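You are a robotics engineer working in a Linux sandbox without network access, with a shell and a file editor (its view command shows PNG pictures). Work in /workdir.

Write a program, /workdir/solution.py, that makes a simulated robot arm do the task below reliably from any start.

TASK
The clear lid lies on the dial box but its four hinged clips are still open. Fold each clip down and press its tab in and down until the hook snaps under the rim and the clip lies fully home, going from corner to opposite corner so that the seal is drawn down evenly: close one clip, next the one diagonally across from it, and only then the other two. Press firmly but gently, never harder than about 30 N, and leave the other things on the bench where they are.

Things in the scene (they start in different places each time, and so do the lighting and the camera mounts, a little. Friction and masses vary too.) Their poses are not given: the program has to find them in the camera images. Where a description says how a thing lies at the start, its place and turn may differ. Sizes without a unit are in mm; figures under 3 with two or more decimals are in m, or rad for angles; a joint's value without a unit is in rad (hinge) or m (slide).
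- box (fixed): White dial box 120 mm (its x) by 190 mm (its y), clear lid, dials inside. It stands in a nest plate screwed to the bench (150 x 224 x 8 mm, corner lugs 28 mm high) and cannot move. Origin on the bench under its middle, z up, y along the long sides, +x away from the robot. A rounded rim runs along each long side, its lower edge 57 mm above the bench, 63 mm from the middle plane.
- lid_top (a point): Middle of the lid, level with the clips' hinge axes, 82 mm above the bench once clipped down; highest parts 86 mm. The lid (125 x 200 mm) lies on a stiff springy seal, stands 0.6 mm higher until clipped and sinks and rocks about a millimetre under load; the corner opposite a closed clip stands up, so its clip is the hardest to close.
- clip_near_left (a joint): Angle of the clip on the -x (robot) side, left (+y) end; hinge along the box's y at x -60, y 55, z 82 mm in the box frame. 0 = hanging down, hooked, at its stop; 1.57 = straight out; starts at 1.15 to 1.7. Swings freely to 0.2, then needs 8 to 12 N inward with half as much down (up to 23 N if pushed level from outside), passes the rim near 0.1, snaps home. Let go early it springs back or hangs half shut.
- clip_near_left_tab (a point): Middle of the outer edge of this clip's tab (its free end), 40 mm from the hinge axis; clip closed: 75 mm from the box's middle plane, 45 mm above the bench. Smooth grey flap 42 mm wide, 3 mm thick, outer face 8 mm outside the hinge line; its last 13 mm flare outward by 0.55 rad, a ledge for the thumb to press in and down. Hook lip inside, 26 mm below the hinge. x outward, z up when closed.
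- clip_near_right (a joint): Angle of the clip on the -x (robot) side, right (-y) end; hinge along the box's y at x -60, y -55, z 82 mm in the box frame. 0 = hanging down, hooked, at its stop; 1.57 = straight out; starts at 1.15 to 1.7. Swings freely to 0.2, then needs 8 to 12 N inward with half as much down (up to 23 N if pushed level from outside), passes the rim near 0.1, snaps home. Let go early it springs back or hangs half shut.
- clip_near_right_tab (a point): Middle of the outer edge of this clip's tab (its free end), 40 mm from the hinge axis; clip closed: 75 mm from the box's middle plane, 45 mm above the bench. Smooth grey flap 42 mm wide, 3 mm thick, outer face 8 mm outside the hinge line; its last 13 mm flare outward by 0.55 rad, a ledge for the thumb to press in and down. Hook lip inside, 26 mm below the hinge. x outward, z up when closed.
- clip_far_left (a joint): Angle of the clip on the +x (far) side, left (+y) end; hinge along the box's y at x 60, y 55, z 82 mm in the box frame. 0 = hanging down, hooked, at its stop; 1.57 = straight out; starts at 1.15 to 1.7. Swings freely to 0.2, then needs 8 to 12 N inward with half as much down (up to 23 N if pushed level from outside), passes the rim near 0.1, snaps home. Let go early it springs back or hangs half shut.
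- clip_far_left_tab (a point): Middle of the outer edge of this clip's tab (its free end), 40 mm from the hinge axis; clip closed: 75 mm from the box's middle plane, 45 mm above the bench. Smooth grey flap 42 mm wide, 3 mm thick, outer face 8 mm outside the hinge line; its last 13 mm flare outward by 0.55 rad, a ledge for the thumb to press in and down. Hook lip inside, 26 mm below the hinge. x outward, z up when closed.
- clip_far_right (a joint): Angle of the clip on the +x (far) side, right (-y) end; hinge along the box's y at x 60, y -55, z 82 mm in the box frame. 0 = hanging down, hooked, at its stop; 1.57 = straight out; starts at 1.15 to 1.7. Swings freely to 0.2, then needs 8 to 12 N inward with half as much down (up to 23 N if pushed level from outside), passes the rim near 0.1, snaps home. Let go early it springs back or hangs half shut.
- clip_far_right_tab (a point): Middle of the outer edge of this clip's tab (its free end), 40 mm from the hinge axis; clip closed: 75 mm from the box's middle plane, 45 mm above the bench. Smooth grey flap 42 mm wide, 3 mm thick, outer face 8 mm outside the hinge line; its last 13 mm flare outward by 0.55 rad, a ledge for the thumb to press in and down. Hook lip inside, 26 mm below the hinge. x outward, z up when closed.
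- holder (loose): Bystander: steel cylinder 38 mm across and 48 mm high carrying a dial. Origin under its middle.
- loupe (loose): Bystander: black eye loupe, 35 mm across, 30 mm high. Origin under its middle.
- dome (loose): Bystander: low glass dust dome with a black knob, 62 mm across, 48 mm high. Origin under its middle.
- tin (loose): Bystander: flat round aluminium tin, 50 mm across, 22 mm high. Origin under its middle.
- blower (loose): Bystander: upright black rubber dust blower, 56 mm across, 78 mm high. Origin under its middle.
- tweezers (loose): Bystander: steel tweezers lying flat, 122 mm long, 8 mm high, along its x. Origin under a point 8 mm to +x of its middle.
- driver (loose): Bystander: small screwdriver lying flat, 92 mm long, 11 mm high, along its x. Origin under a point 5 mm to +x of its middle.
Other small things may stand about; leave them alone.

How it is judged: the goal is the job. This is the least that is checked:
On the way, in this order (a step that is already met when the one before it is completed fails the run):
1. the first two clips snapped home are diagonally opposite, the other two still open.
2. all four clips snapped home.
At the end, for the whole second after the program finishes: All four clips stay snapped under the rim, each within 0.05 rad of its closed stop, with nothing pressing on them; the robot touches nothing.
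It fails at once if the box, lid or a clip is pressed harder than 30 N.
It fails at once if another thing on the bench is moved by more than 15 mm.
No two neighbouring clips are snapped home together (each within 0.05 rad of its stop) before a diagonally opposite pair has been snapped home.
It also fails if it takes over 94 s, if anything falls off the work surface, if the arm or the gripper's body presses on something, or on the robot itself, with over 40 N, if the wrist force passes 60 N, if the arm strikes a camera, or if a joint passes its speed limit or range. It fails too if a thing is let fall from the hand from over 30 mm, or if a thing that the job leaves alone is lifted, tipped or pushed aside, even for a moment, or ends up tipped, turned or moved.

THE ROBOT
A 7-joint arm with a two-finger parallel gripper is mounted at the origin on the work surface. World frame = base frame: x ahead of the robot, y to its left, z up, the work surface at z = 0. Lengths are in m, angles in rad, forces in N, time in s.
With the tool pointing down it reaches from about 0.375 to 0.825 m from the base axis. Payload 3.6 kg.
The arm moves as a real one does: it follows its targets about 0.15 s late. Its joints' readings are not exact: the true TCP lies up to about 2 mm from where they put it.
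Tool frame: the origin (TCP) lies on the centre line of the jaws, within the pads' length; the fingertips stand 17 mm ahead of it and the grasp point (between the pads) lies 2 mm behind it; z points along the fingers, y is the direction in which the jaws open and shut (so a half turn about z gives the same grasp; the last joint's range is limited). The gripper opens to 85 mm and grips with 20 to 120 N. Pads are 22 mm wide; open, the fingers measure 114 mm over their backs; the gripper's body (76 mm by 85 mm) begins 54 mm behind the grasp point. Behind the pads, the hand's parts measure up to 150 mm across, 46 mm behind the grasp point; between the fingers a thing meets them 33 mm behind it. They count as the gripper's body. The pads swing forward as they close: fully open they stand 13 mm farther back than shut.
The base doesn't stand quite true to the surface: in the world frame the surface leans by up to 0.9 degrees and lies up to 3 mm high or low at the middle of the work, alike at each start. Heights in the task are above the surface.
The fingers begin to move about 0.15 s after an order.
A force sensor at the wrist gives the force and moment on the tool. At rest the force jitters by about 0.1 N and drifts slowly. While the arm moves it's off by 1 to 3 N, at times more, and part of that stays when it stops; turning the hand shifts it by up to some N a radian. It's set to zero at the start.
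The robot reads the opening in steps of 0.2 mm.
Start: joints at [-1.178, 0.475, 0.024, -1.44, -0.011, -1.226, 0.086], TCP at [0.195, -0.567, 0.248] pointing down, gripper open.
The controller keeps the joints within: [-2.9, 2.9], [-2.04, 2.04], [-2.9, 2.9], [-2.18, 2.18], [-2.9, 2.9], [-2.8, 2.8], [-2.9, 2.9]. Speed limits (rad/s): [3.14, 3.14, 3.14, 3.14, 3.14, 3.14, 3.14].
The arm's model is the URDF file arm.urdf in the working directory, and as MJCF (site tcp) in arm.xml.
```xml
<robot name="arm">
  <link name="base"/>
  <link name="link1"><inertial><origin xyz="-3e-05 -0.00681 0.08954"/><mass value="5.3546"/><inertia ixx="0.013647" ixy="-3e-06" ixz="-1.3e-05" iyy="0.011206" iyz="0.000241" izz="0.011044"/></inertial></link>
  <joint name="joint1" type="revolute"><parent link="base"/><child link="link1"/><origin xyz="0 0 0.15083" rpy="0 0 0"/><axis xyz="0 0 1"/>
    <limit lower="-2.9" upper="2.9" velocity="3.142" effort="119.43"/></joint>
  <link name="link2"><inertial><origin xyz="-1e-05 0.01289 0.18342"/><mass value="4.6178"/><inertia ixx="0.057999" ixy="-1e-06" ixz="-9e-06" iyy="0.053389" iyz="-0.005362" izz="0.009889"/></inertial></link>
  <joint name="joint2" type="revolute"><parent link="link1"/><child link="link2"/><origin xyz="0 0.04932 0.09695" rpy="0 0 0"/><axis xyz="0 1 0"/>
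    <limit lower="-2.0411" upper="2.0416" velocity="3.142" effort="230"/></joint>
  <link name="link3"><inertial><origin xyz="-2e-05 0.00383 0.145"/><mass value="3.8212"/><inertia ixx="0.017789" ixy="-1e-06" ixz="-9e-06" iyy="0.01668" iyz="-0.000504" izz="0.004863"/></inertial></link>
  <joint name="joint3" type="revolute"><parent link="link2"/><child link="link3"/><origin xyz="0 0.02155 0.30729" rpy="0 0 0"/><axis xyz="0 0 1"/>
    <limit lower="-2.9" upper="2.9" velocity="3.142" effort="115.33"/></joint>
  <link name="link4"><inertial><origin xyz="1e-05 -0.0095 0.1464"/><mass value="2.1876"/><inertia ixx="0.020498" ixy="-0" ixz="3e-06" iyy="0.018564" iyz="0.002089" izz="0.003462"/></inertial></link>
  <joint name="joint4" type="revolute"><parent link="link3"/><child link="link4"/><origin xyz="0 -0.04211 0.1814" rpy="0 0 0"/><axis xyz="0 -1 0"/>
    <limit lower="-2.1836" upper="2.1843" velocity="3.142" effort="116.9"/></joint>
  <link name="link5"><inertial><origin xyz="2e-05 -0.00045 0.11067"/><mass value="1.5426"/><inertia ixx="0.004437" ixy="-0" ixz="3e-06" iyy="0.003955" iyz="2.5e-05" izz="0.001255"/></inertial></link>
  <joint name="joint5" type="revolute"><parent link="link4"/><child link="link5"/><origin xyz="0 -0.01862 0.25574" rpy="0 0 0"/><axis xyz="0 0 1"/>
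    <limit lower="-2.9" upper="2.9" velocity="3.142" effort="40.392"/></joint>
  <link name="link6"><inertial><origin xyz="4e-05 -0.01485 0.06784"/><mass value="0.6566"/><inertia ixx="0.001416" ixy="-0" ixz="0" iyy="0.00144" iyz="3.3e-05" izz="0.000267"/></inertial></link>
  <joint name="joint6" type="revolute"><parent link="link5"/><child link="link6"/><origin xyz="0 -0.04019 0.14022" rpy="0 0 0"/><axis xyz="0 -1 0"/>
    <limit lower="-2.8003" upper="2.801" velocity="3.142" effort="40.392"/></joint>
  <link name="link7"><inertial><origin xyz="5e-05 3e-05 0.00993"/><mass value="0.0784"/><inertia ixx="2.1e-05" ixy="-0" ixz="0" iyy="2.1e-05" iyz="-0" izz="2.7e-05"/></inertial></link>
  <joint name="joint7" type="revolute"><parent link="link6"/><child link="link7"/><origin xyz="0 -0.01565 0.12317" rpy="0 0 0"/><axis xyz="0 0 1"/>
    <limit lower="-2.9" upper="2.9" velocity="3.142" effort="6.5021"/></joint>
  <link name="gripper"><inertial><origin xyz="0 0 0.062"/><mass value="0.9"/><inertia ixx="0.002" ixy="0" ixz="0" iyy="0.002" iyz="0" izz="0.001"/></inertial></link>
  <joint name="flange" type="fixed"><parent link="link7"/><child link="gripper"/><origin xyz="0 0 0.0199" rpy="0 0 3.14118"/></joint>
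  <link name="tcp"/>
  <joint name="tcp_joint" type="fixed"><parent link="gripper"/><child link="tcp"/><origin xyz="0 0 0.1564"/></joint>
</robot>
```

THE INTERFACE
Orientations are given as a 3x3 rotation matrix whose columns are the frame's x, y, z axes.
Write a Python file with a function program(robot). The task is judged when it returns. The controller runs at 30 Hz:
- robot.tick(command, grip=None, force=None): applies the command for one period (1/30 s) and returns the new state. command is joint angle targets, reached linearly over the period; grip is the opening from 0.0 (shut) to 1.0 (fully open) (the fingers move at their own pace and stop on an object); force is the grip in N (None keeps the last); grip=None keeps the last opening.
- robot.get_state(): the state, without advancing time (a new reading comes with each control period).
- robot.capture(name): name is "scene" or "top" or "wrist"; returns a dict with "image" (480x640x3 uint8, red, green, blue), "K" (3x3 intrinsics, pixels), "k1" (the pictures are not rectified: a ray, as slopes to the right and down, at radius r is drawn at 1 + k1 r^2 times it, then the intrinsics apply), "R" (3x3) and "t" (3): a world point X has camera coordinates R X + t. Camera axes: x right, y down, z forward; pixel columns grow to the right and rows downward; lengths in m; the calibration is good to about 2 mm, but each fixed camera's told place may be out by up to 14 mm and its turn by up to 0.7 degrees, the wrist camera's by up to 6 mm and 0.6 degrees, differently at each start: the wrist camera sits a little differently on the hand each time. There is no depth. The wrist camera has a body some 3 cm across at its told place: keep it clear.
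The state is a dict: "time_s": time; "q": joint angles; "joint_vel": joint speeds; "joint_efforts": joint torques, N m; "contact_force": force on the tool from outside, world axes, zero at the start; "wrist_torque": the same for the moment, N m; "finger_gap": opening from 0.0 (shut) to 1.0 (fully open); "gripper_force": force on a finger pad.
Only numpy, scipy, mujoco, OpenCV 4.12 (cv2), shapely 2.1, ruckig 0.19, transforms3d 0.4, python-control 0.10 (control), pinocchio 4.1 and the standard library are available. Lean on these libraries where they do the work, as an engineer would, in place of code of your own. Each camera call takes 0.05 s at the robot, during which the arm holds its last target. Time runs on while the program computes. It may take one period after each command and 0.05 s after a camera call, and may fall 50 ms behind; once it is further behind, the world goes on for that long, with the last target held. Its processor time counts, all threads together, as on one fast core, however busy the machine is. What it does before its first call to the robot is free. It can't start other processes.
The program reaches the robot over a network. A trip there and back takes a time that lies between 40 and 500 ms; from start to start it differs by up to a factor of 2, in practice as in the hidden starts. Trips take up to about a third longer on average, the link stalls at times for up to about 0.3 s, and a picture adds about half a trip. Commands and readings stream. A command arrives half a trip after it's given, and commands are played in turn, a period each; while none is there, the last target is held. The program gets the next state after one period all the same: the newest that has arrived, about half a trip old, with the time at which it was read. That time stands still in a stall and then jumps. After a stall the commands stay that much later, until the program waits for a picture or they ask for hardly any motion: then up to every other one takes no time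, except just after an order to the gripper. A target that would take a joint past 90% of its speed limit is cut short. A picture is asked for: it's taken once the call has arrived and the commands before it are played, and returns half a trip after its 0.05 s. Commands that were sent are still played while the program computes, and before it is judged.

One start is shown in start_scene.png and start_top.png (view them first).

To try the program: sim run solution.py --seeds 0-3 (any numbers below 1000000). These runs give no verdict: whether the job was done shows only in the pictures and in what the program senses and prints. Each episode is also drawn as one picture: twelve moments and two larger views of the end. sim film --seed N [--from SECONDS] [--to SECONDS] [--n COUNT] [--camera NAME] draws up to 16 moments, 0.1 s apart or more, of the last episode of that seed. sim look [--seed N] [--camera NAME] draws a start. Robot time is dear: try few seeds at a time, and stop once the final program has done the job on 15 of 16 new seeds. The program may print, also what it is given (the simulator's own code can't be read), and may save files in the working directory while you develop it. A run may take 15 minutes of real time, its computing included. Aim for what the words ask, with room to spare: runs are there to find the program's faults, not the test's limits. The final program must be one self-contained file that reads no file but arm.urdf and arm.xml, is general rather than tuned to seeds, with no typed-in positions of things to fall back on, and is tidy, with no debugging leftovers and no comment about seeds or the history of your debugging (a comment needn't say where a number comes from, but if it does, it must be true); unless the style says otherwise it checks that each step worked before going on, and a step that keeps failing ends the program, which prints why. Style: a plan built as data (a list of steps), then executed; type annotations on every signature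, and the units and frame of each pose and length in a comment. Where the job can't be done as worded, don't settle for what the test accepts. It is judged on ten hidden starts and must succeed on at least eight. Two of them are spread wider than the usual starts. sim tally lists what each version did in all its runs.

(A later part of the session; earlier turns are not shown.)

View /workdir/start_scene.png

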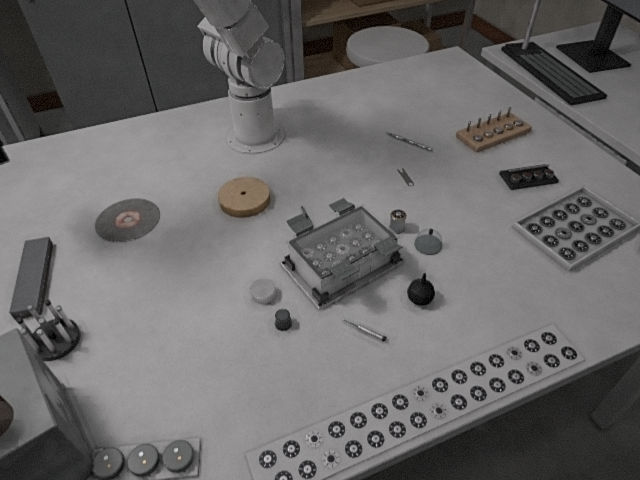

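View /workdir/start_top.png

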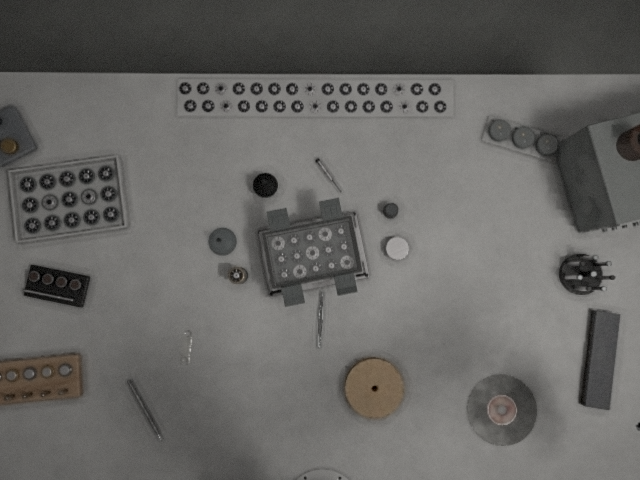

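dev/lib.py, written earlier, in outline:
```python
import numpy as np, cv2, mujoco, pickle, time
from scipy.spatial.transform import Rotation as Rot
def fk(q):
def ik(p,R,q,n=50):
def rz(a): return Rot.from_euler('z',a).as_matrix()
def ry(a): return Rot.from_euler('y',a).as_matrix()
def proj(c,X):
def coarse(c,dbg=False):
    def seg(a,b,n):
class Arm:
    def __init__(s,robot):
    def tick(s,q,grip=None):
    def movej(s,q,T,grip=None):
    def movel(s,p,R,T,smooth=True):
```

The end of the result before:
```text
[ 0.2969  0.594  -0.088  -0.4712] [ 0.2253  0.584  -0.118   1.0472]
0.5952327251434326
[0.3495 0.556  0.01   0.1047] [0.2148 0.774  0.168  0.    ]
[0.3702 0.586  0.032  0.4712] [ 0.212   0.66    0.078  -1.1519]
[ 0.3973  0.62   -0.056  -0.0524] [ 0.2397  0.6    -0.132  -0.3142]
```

```bash
cd /workdir; cat dev/lib.py dev/p1_body.py > dev/p1.py; sim run dev/p1.py --seeds 0-1; python - <<'E'
import pickle,glob,cv2,numpy as np
for i,f in enumerate(sorted(glob.glob('data/p1_*'))):
    d=pickle.load(open(f,'rb')); im=[v['image'][:,:,::-1] for v in d['views']]
    cv2.imwrite(f'pics/w{i}.png',np.vstack([np.hstack(im[:2]),np.hstack(im[2:])]))
E
```

View /workdir/pics/w0.png

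View /workdir/pics/w1.png

```text
seed 0: ran (16.7 s, 0.47 s of it while the program computed)
  peaks (forces smoothed over 0.04 s; joint_speed as a share of its limit): {'wrist_N': 2.41, 'joint_speed': 0.89}
  printed:
    [ 0.2969  0.594  -0.088  -0.4712] [ 0.2253  0.584  -0.118   1.0472]
    0.561354202
    4.8833 [-0.0538  0.5239 -0.0261 -1.4971  0.0145 -1.1207  0.389 ] [-5.3914 -1.02   -0.019 ]
    7.7083 [ 0.2641  0.336  -0.2245 -1.9961 -0.1683 -0.5465  0.6657] [-4.7802 -1.0816 -2.032 ]
    10.55 [-0.6953  0.4604  0.4658 -1.7005  0.1375 -0.9658 -1.4526] [ -7.263  -10.7521  -1.8751]
    14.8667 [ 0.365   0.8019 -0.382  -1.2526 -0.0019 -1.2935  2.1126] [ 4.6142 -3.6515 -2.1241]
seed 1: ran (16.26 s, 0.37 s of it while the program computed)
  peaks (forces smoothed over 0.04 s; joint_speed as a share of its limit): {'wrist_N': 1.48, 'joint_speed': 0.74}
  printed:
    [0.3506 0.572  0.056  0.4712] [ 0.2034  0.648   0.104  -1.1519]
    0.5199887570000001
    4.6417 [ 0.1055  0.4549  0.1025 -1.6034 -0.0508 -1.0859 -0.2496] [0.7098 7.6341 0.0278]
    7.4333 [-0.0255  0.2379  0.0913 -2.0431  0.193  -0.5754 -0.5576] [-0.3689  7.0805  1.4947]
    10.1667 [-0.4121  0.6204  0.5325 -1.4472 -0.0081 -1.2759 -1.9837] [-5.9106  6.4553  1.5131]
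    14.425 [ 0.7957  0.5742 -0.448  -1.702  -0.1051 -0.8957  1.5794] [-0.      1.7421  1.1886]
seed 0 drawn, picture: /workdir/pics/film_3_0.png
seed 1 drawn, picture: /workdir/pics/film_3_1.png
2 run
```

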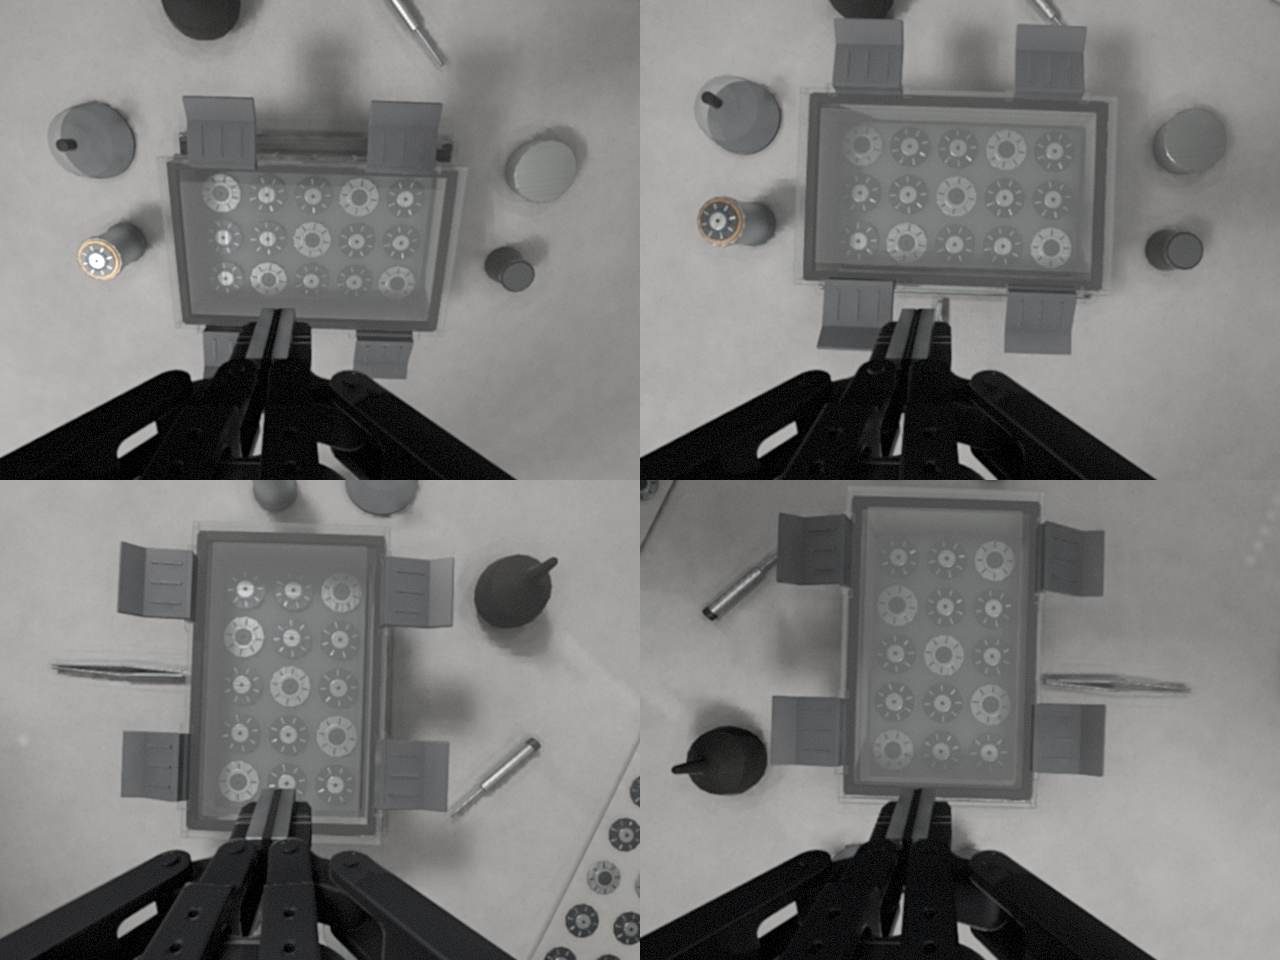

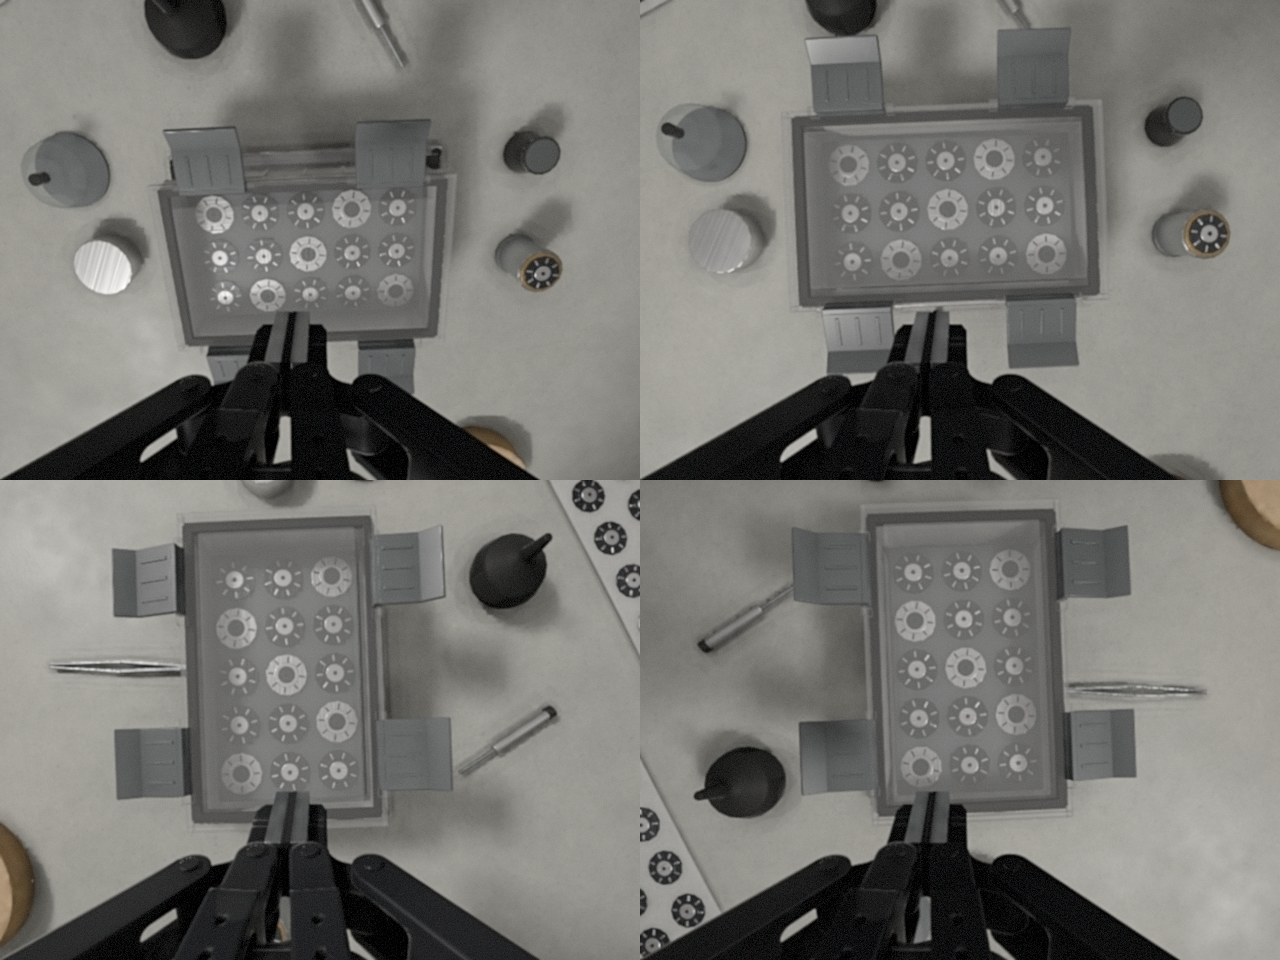

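```bash
cd /workdir; python - <<'E'
import pickle,glob,cv2,numpy as np
fs=sorted(glob.glob('data/p1_*'))
d=pickle.load(open(fs[1],'rb')); im=d['views'][2]['image'][10:360,100:470,::-1]
d=pickle.load(open(fs[0],'rb')); im2=d['views'][2]['image'][20:370,100:470,::-1]
cv2.imwrite('pics/z.png',cv2.convertScaleAbs(cv2.resize(np.hstack([im,im2]),None,fx=2.6,fy=2.6,interpolation=cv2.INTER_CUBIC),alpha=2.0,beta=-80))
E
```

View /workdir/pics/z.png

View /workdir/pics/film_3_0.png

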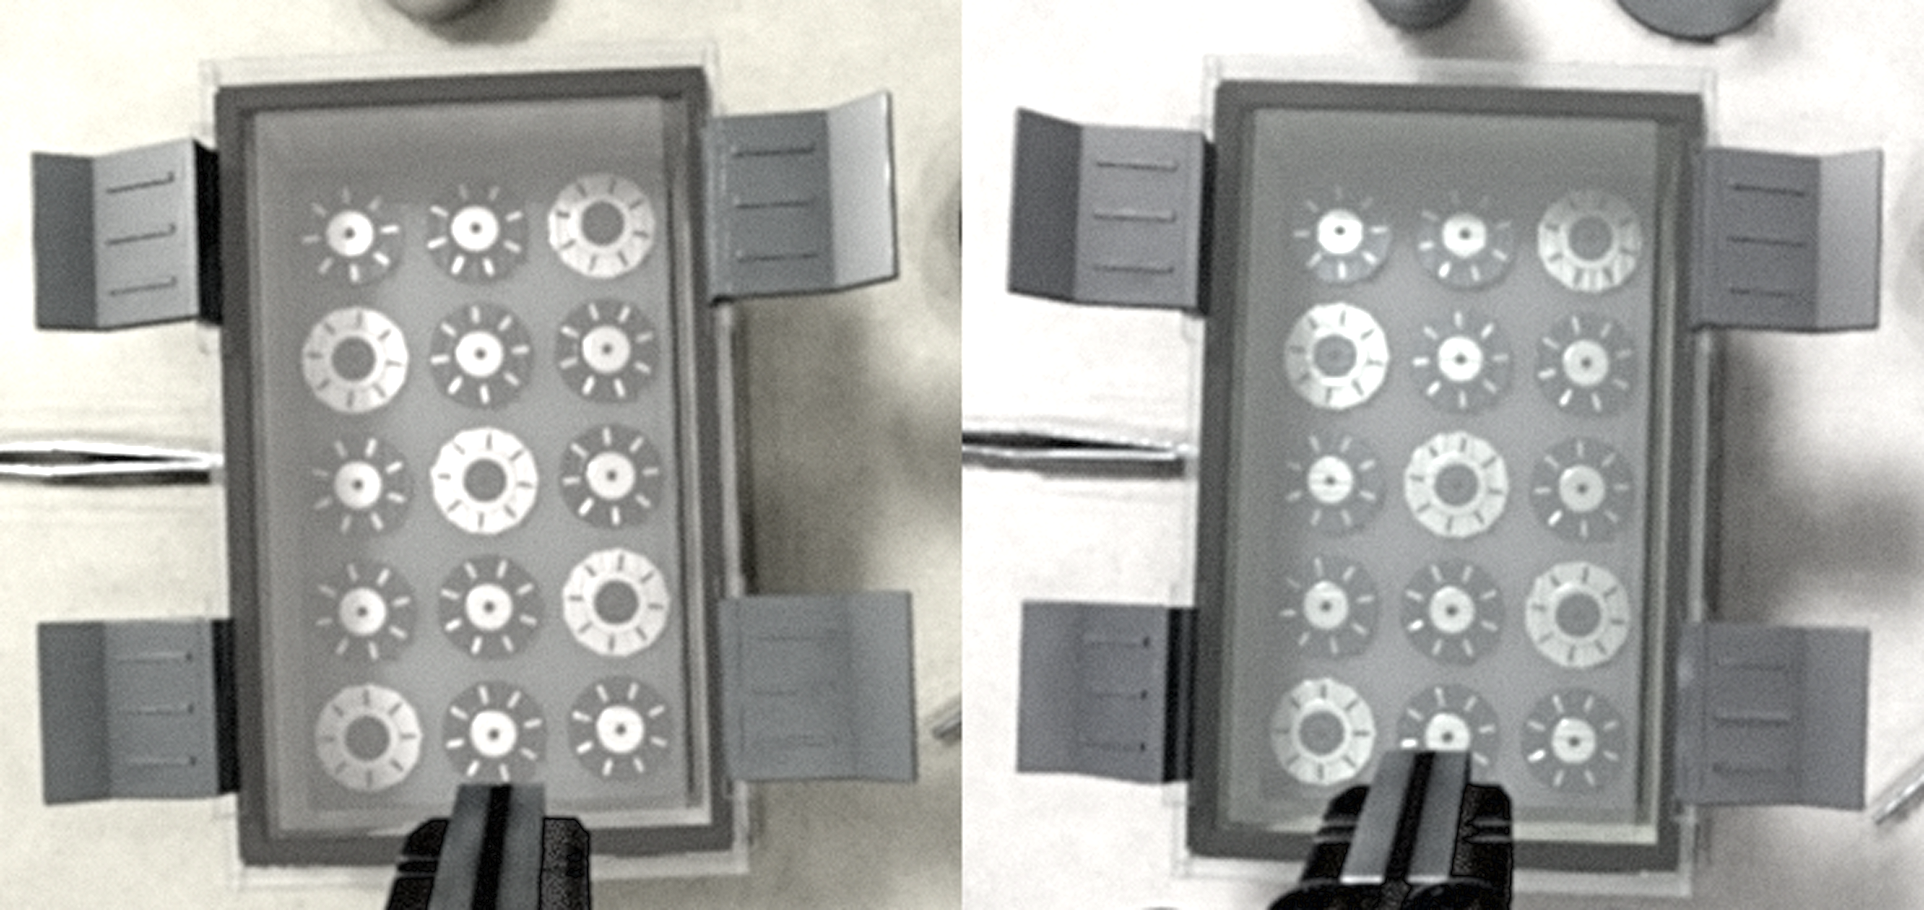

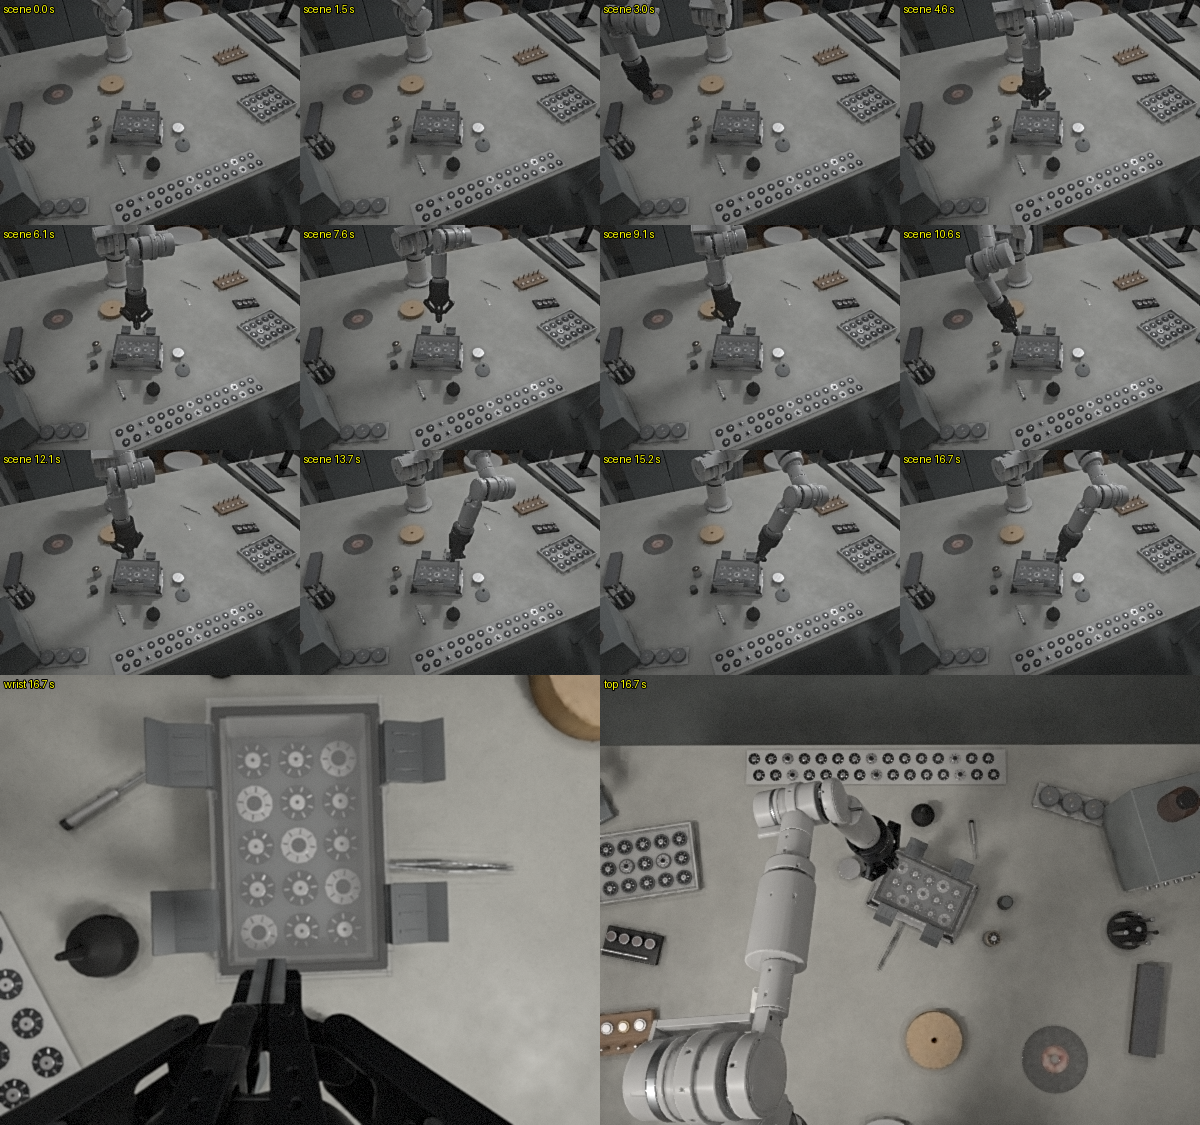

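```bash
cd /workdir; cat > dev/fit.py <<'E'
import sys,glob; sys.path.insert(0,'dev')
from lib import *
from scipy.optimize import least_squares
from scipy.ndimage import map_coordinates
CL=[(-1,1),(-1,-1),(1,1),(1,-1)]
def clip_pt(sx,y,ang,o,d):
    return np.stack(np.broadcast_arrays(sx*(.06+o*np.cos(ang)+d*np.sin(ang)),y,.0826+o*np.sin(ang)-d*np.cos(ang)),-1)
def model(ang,g):
    P=[];N=[];T=[]
    hx,hy,hz,to,td=g
    def add(a,b,t): P.append(a);N.append(b);T.append(np.full(len(a),t))
    for s in(-1,1):
        y=np.r_[np.linspace(-.028,.028,12),-.088,-.084,.084,.088]; a=np.c_[np.full(16,s*hx),y,np.full(16,hz)]; add(a,a+[s*.001,0,0],0)
        x=np.linspace(-.052,.052,20); a=np.c_[x,np.full(20,s*hy),np.full(20,hz)]; add(a,a+[0,s*.001,0],1)
    for (sx,sy),an in zip(CL,ang):
        y=sy*.055+np.linspace(-.018,.018,10); add(clip_pt(sx,y,an,to,td),clip_pt(sx,y,an,to,td+.001),2)
        d=np.linspace(.008,.035,10); o=np.interp(d,[.026,.037],[.007,.014])
        for e in(-1,1):
            a=clip_pt(sx,sy*.055+e*.021,an,o,d); add(a,a+[0,e*.001,0],3)
    return np.vstack(P),np.vstack(N),np.concatenate(T)
def cam(v,x):
    dR=Rot.from_rotvec(x[11:14]).as_matrix(); return dict(v,R=dR@v['R'],t=dR@v['t']+x[8:11])
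def world(P,x): return P@(Rot.from_rotvec([x[19],x[20],0]).as_matrix()@rz(x[3])).T+x[:3]
def fit(views,x0,free,show=None):
    x=np.r_[x0[0],x0[1],0,x0[2],[1.45]*4,np.zeros(6),.06,.095,.078,.014,.037,0,0]; xp=x.copy()
    sig=np.r_[1,1,.004,1,[.5]*4,[.003]*3,[.005]*3,[.005 if free else 1e-6]*5,.008,.008]
    G=[cv2.GaussianBlur(np.log(cv2.cvtColor(v['image'],cv2.COLOR_RGB2GRAY).astype(np.float32)+10),(0,0),.8) for v in views]
    for rng in(12,10,6,4,2.5,2):
        obs=[]
        P,N,T=model(x[4:8],x[14:19])
        for v,g in zip(views,G):
            c=cam(v,x); u=proj(c,world(P,x)); n=proj(c,world(N,x))-u; n/=np.linalg.norm(n,axis=1,keepdims=True)
            s=np.arange(-rng-.5,rng+.51,.25); S=u[:,None]+s[None,:,None]*n[:,None]; t=n[:,::-1]*[1,-1]
            pr=np.mean([map_coordinates(g,[(S+k*t[:,None])[...,1],(S+k*t[:,None])[...,0]],order=1,mode='nearest') for k in(-1.5,0,1.5)],0)
            gr=pr[:,4:]-pr[:,:-4]; k=gr.argmax(1); ok=(gr.max(1)>.03)&(k>0)&(k<gr.shape[1]-1)&(pr.min(1)>np.log(35))
            obs.append((ok,u+s[2:-2][k][:,None]*n,n))
        def res(x):
            P,N,T=model(x[4:8],x[14:19]); W=world(P,x)
            return np.concatenate([((proj(cam(v,x),W[ok])-u[ok])*n[ok]).sum(1) for v,(ok,u,n) in zip(views,obs)]+[(x-xp)/sig*.5])
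        r=least_squares(res,x,loss='soft_l1',f_scale=.5,x_scale=np.minimum(sig,.01)); x=r.x
    f=r.fun[:-21]
    print('box',x[:4],'ang',x[4:8],'cam',x[8:14],'geo',x[14:19]*1e3,'tilt',x[19:],len(f),np.median(abs(f)).round(2))
    if show:
        ims=[]
        for v,(ok,u,n) in zip(views,obs):
            im=cv2.resize(v['image'],None,fx=1.5,fy=1.5); P,N,T=model(x[4:8],x[14:19]); U=proj(cam(v,x),world(P,x))
            for a,o in zip(U,ok): cv2.circle(im,tuple(((a+.5)*1.5-.5).round().astype(int).tolist()),1,(0,255,0) if o else (0,0,255),-1)
            ims.append(im)
        cv2.imwrite(show,np.vstack([np.hstack(ims[:2]),np.hstack(ims[2:])]))
    return x
if __name__=='__main__':
  for i,f in enumerate(sorted(glob.glob('data/p1_*'))):
    d=pickle.load(open(f,'rb')); V=d['views']; c=[coarse(v,True) for v in V]; x0=np.mean(c[1:],0)[1:]
    fit(V,x0,True,f'pics/f{i}.png')
    for sub in([0],[1],[2,3],[0,1],[1,2],[0,1,2,3]): print(sub,end=''); fit([V[k] for k in sub],x0,False)
    for v in V:
        p,R=fk(v['s']['q']); print(R.T@(-v['R'].T@v['t']-p))
E
python dev/fit.py
```

View /workdir/pics/f0.png

```text
[0.3097 0.58   0.04   0.4189] [ 0.2658  0.332  -0.138  -0.9948]
[0.3009 0.566  0.034  0.5236] [0.2733 0.444  0.042  0.4189]
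[0.3356 0.576  0.042  0.4189] [ 0.3347  0.754  -0.164  -1.0996]
[0.3656 0.58   0.046  0.4189] [ 0.2252  0.502   0.156  -1.1519]
box [ 0.5734  0.0413 -0.0006  0.4351] ang [1.6642 1.1922 1.4615 1.4243] cam [-0.0023  0.0018  0.0014 -0.0032 -0.0028 -0.0008] geo [59.7091 94.8458 77.509  12.7826 38.579 ] tilt [-0.0068 -0.0102] 683 0.25
[0]box [ 0.5694  0.0438 -0.0006  0.4344] ang [1.6564 1.227  1.4229 1.3581] cam [ 0.     -0.0001  0.0003  0.0015  0.0024  0.0007] geo [60.     94.9999 78.     14.     37.0001] tilt [-0.0043 -0.008 ] 136 0.47
[1]box [ 0.5686  0.0435 -0.0019  0.4378] ang [1.635  1.1906 1.4733 1.5432] cam [ 0.     -0.      0.001  -0.0015  0.0021  0.    ] geo [60. 95. 78. 14. 37.] tilt [-0.0092  0.0008] 175 0.3
[2, 3]box [ 0.5732  0.0414 -0.0011  0.4364] ang [1.6425 1.2005 1.5182 1.4658] cam [-0.0012  0.001   0.0006 -0.0073 -0.0059 -0.0002] geo [59.9999 94.9999 77.9999 14.0001 37.0002] tilt [-0.0061 -0.0042] 364 0.46
[0, 1]box [ 0.5733  0.0441 -0.0058  0.4329] ang [1.6272 1.2064 1.4672 1.495 ] cam [-0.0001  0.004  -0.0031 -0.0024 -0.0013 -0.0043] geo [60.     94.9999 78.     14.     37.0001] tilt [-0.014  -0.0024] 302 0.35
[1, 2]box [ 0.573   0.0415 -0.0016  0.4376] ang [1.6582 1.203  1.5015 1.516 ] cam [-0.0018  0.0021  0.0009 -0.0036 -0.0045 -0.0003] geo [59.9999 94.9999 78.     14.0001 37.0001] tilt [-0.0098 -0.004 ] 349 0.43
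[0, 1, 2, 3]box [ 0.5729  0.0412 -0.006   0.4343] ang [1.6461 1.1961 1.4965 1.4812] cam [-0.0025  0.0012 -0.0038 -0.0056 -0.0023 -0.0022] geo [59.9999 94.9998 77.9999 14.0001 37.0002] tilt [-0.0085 -0.0047] 651 0.43
[ 0.08   0.021 -0.126]
[ 0.0818  0.0161 -0.1259]
[ 0.0818  0.016  -0.1261]
[ 0.0849  0.017  -0.1253]
[ 0.2849  0.584  -0.098  -0.5236] [0.2698 0.39   0.192  0.9425]
[0.3381 0.39   0.012  1.0472] [0.3017 0.364  0.028  1.0996]
[ 0.345   0.582  -0.098  -0.4712] [ 0.2468  0.494  -0.284  -0.576 ]
[ 0.3737  0.712   0.136  -0.4712] [ 0.361   0.586  -0.086  -0.4189]
box [ 0.5709  0.0043  0.0049 -0.0774] ang [1.45   1.5625 1.5472 1.0021] cam [-0.0008  0.0023 -0.0042 -0.0025  0.0051 -0.0457] geo [59.7902 96.6785 68.4763 19.9975 28.1304] tilt [-0.1565  0.0018] 74 0.43
[0]box [0.5645 0.0143 0.0071 0.0472] ang [1.45   1.45   1.1963 0.8205] cam [-0.      0.0006 -0.0024 -0.0001 -0.0003 -0.0001] geo [60. 95. 78. 14. 37.] tilt [-0.0012 -0.0015] 23 0.29
[1]box [ 0.5638  0.0219 -0.0026 -0.0245] ang [1.45   1.45   1.45   1.1352] cam [-0.     -0.      0.0014  0.0005 -0.0003  0.    ] geo [60. 95. 78. 14. 37.] tilt [ 0.0009 -0.0016] 16 0.49
[2, 3]box [ 0.5744 -0.0011  0.0052 -0.0973] ang [1.45   1.2391 0.4935 1.6121] cam [ 0.0022  0.0041 -0.0022 -0.0013  0.0003 -0.0002] geo [60. 95. 78. 14. 37.] tilt [-0.177  -0.0892] 33 0.73
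[0, 1]box [ 0.5792  0.0117  0.0025 -0.0261] ang [1.5322 1.427  1.2636 0.8205] cam [ 0.      0.009   0.0014  0.0005  0.0068 -0.0005] geo [60. 95. 78. 14. 37.] tilt [-0.0732 -0.0893] 45 0.43
[1, 2]box [ 0.5688  0.0182  0.0059 -0.0548] ang [0.8236 1.3775 1.45   0.941 ] cam [-0.0028  0.0041 -0.0023  0.0092  0.0079 -0.0003] geo [60. 95. 78. 14. 37.] tilt [-0.0063 -0.0185] 39 0.29
[0, 1, 2, 3]box [ 0.5752  0.0031  0.0123 -0.0289] ang [1.7235 2.4794 1.3224 0.8459] cam [-0.0072  0.0032  0.004   0.0032  0.0213  0.0092] geo [60. 95. 78. 14. 37.] tilt [-0.1189 -0.1276] 81 0.61
[ 0.0826  0.0189 -0.126 ]
[ 0.0824  0.0184 -0.1256]
[ 0.0819  0.0157 -0.1261]
[ 0.0842  0.0149 -0.125 ]
```

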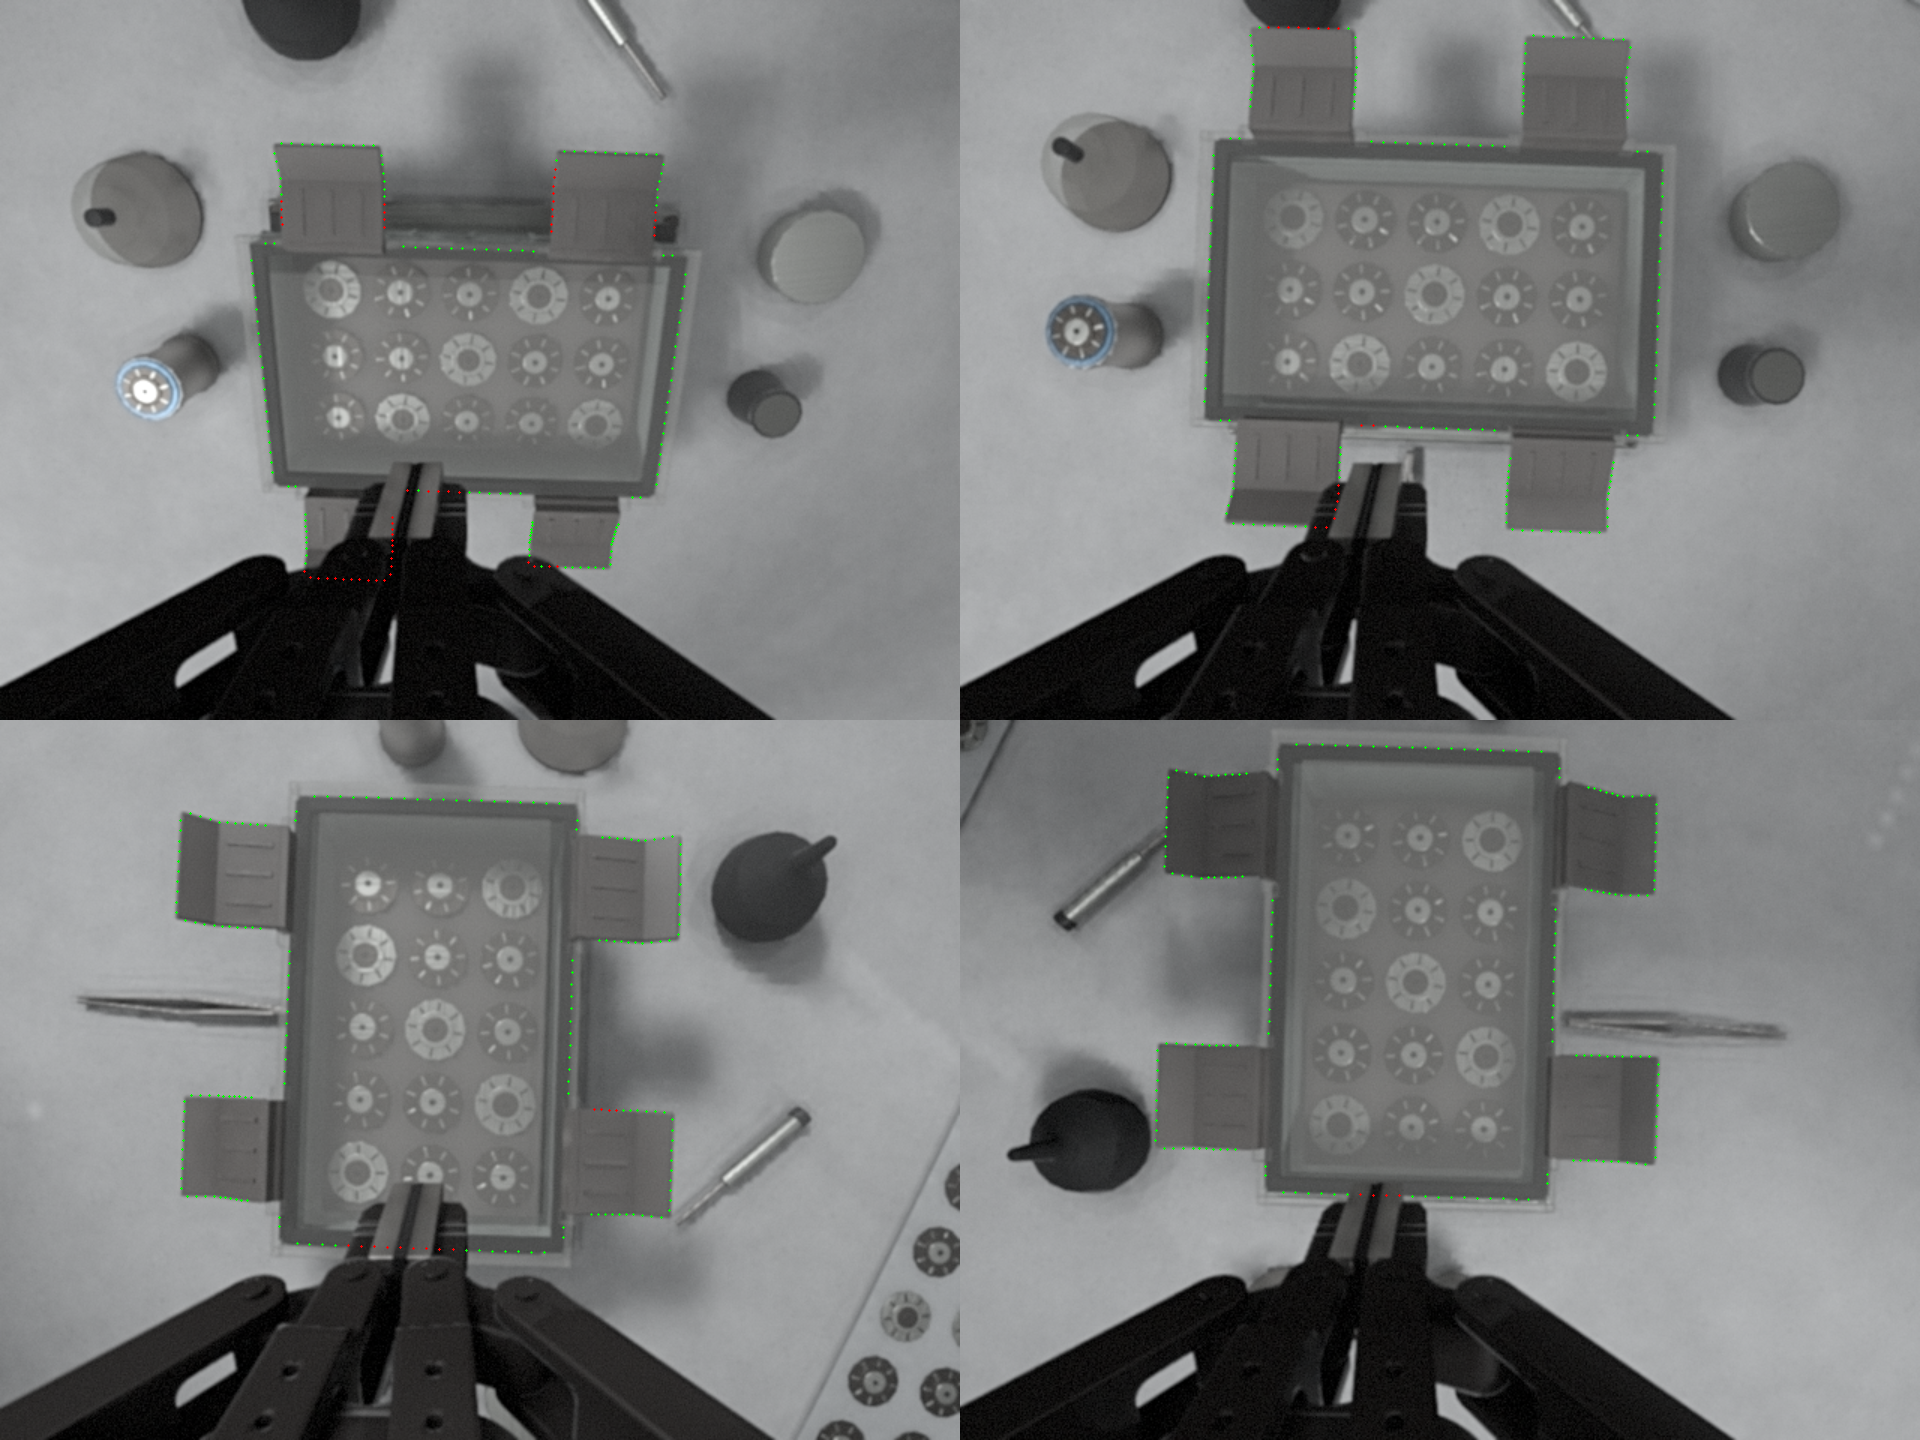

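```bash
cd /workdir; cat > dev/b.py <<'E'
import sys,glob; sys.path.insert(0,'dev')
from fit import *
import matplotlib; matplotlib.use('Agg'); import matplotlib.pyplot as plt
fig,ax=plt.subplots(4,2,figsize=(16,12))
for i,f in enumerate(sorted(glob.glob('data/p1_*'))):
    d=pickle.load(open(f,'rb')); L=d['log']; V=d['views']
    ax[0,i].plot((L[:,5:8]-L[:,2:5])*1e3); ax[0,i].set_ylim(-10,10); ax[1,i].plot(L[:,8:11]); ax[2,i].plot(L[:,0]-np.arange(len(L))/30); ax[3,i].plot(L[:,21:28])
    print(L[[86,87,88,89,90,91],:8])
    if i==1:
        x0=[.583,-.095,-.47]; fit(V,x0,True)
        for sub in([0],[1],[2,3],[0,1],[1,2],[0,1,2,3]): print(sub,end=''); fit([V[k] for k in sub],x0,False)
plt.savefig('pics/z.png')
E
python dev/b.py
```

View /workdir/pics/z.png

```text
[[3.7833 0.     0.572  0.056  0.2    0.5741 0.0498 0.2014]
 [4.5833 0.     0.572  0.056  0.2    0.5721 0.0566 0.2001]
 [4.6083 0.     0.572  0.056  0.2    0.5721 0.0566 0.2   ]
 [4.6417 0.     0.572  0.056  0.2    0.5721 0.0566 0.2001]
 [4.6917 0.     0.572  0.056  0.2    0.5721 0.0563 0.2   ]
 [4.725  0.     0.5719 0.056  0.2    0.5722 0.056  0.2   ]]
[[ 3.925   0.      0.594  -0.088   0.2     0.5944 -0.0977  0.2044]
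 [ 4.8167  0.      0.594  -0.088   0.2     0.5939 -0.0893  0.2001]
 [ 4.85    0.      0.594  -0.088   0.2     0.5939 -0.0891  0.2001]
 [ 4.8833  0.      0.594  -0.088   0.2     0.5939 -0.0889  0.2001]
 [ 4.925   0.      0.594  -0.088   0.2     0.5939 -0.0887  0.2001]
 [ 4.9583  0.      0.5939 -0.088   0.2     0.594  -0.0886  0.2001]]
box [ 0.5859 -0.0932 -0.0044 -0.3791] ang [1.4815 1.5302 1.17   1.2075] cam [-0.0148 -0.0004 -0.0077  0.0041  0.036   0.0605] geo [ 60.204   94.224   76.2717 -19.046   62.5354] tilt [ 0.0063 -0.0584] 368 0.52
[0]box [ 0.5864 -0.0904 -0.0003 -0.4386] ang [1.4196 1.3291 2.1011 2.1064] cam [-0.     -0.0001  0.0002 -0.0011 -0.0031 -0.0009] geo [60. 95. 78. 14. 37.] tilt [ 0.0264 -0.0006] 115 0.32
[1]box [ 0.5845 -0.0912 -0.0011 -0.4391] ang [1.554  1.4835 2.0452 1.1291] cam [-0.     -0.      0.0006  0.0012 -0.004  -0.    ] geo [60. 95. 78. 14. 37.] tilt [ 0.008  -0.0113] 105 0.27
[2, 3]box [ 0.5789 -0.0932  0.0008 -0.4366] ang [1.4138 1.4933 1.5928 1.541 ] cam [ 0.0008 -0.0027 -0.0005 -0.0009  0.0036  0.0002] geo [60.     94.9999 78.     14.     37.0001] tilt [-0.0195 -0.0147] 234 0.36
[0, 1]box [ 0.5876 -0.0968 -0.0078 -0.4281] ang [1.5382 1.4108 2.0981 1.1526] cam [ 0.      0.0052 -0.0059 -0.0014 -0.0173  0.01  ] geo [60. 95. 78. 14. 37.] tilt [ 0.0047 -0.0032] 208 0.3
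[1, 2]box [ 0.5825 -0.0932 -0.0009 -0.4365] ang [1.3805 1.5393 1.7418 1.8027] cam [-0.0012 -0.0003  0.0005  0.0049 -0.0069 -0.0001] geo [60. 95. 78. 14. 37.] tilt [-0.0082 -0.0071] 258 0.28
[0, 1, 2, 3]box [ 0.5846 -0.0936 -0.0074 -0.4046] ang [1.4392 1.5184 1.7079 1.0808] cam [-0.0042 -0.0059 -0.0077 -0.0184 -0.0018  0.0386] geo [60. 95. 78. 14. 37.] tilt [ 0.0035 -0.0402] 355 0.49
```

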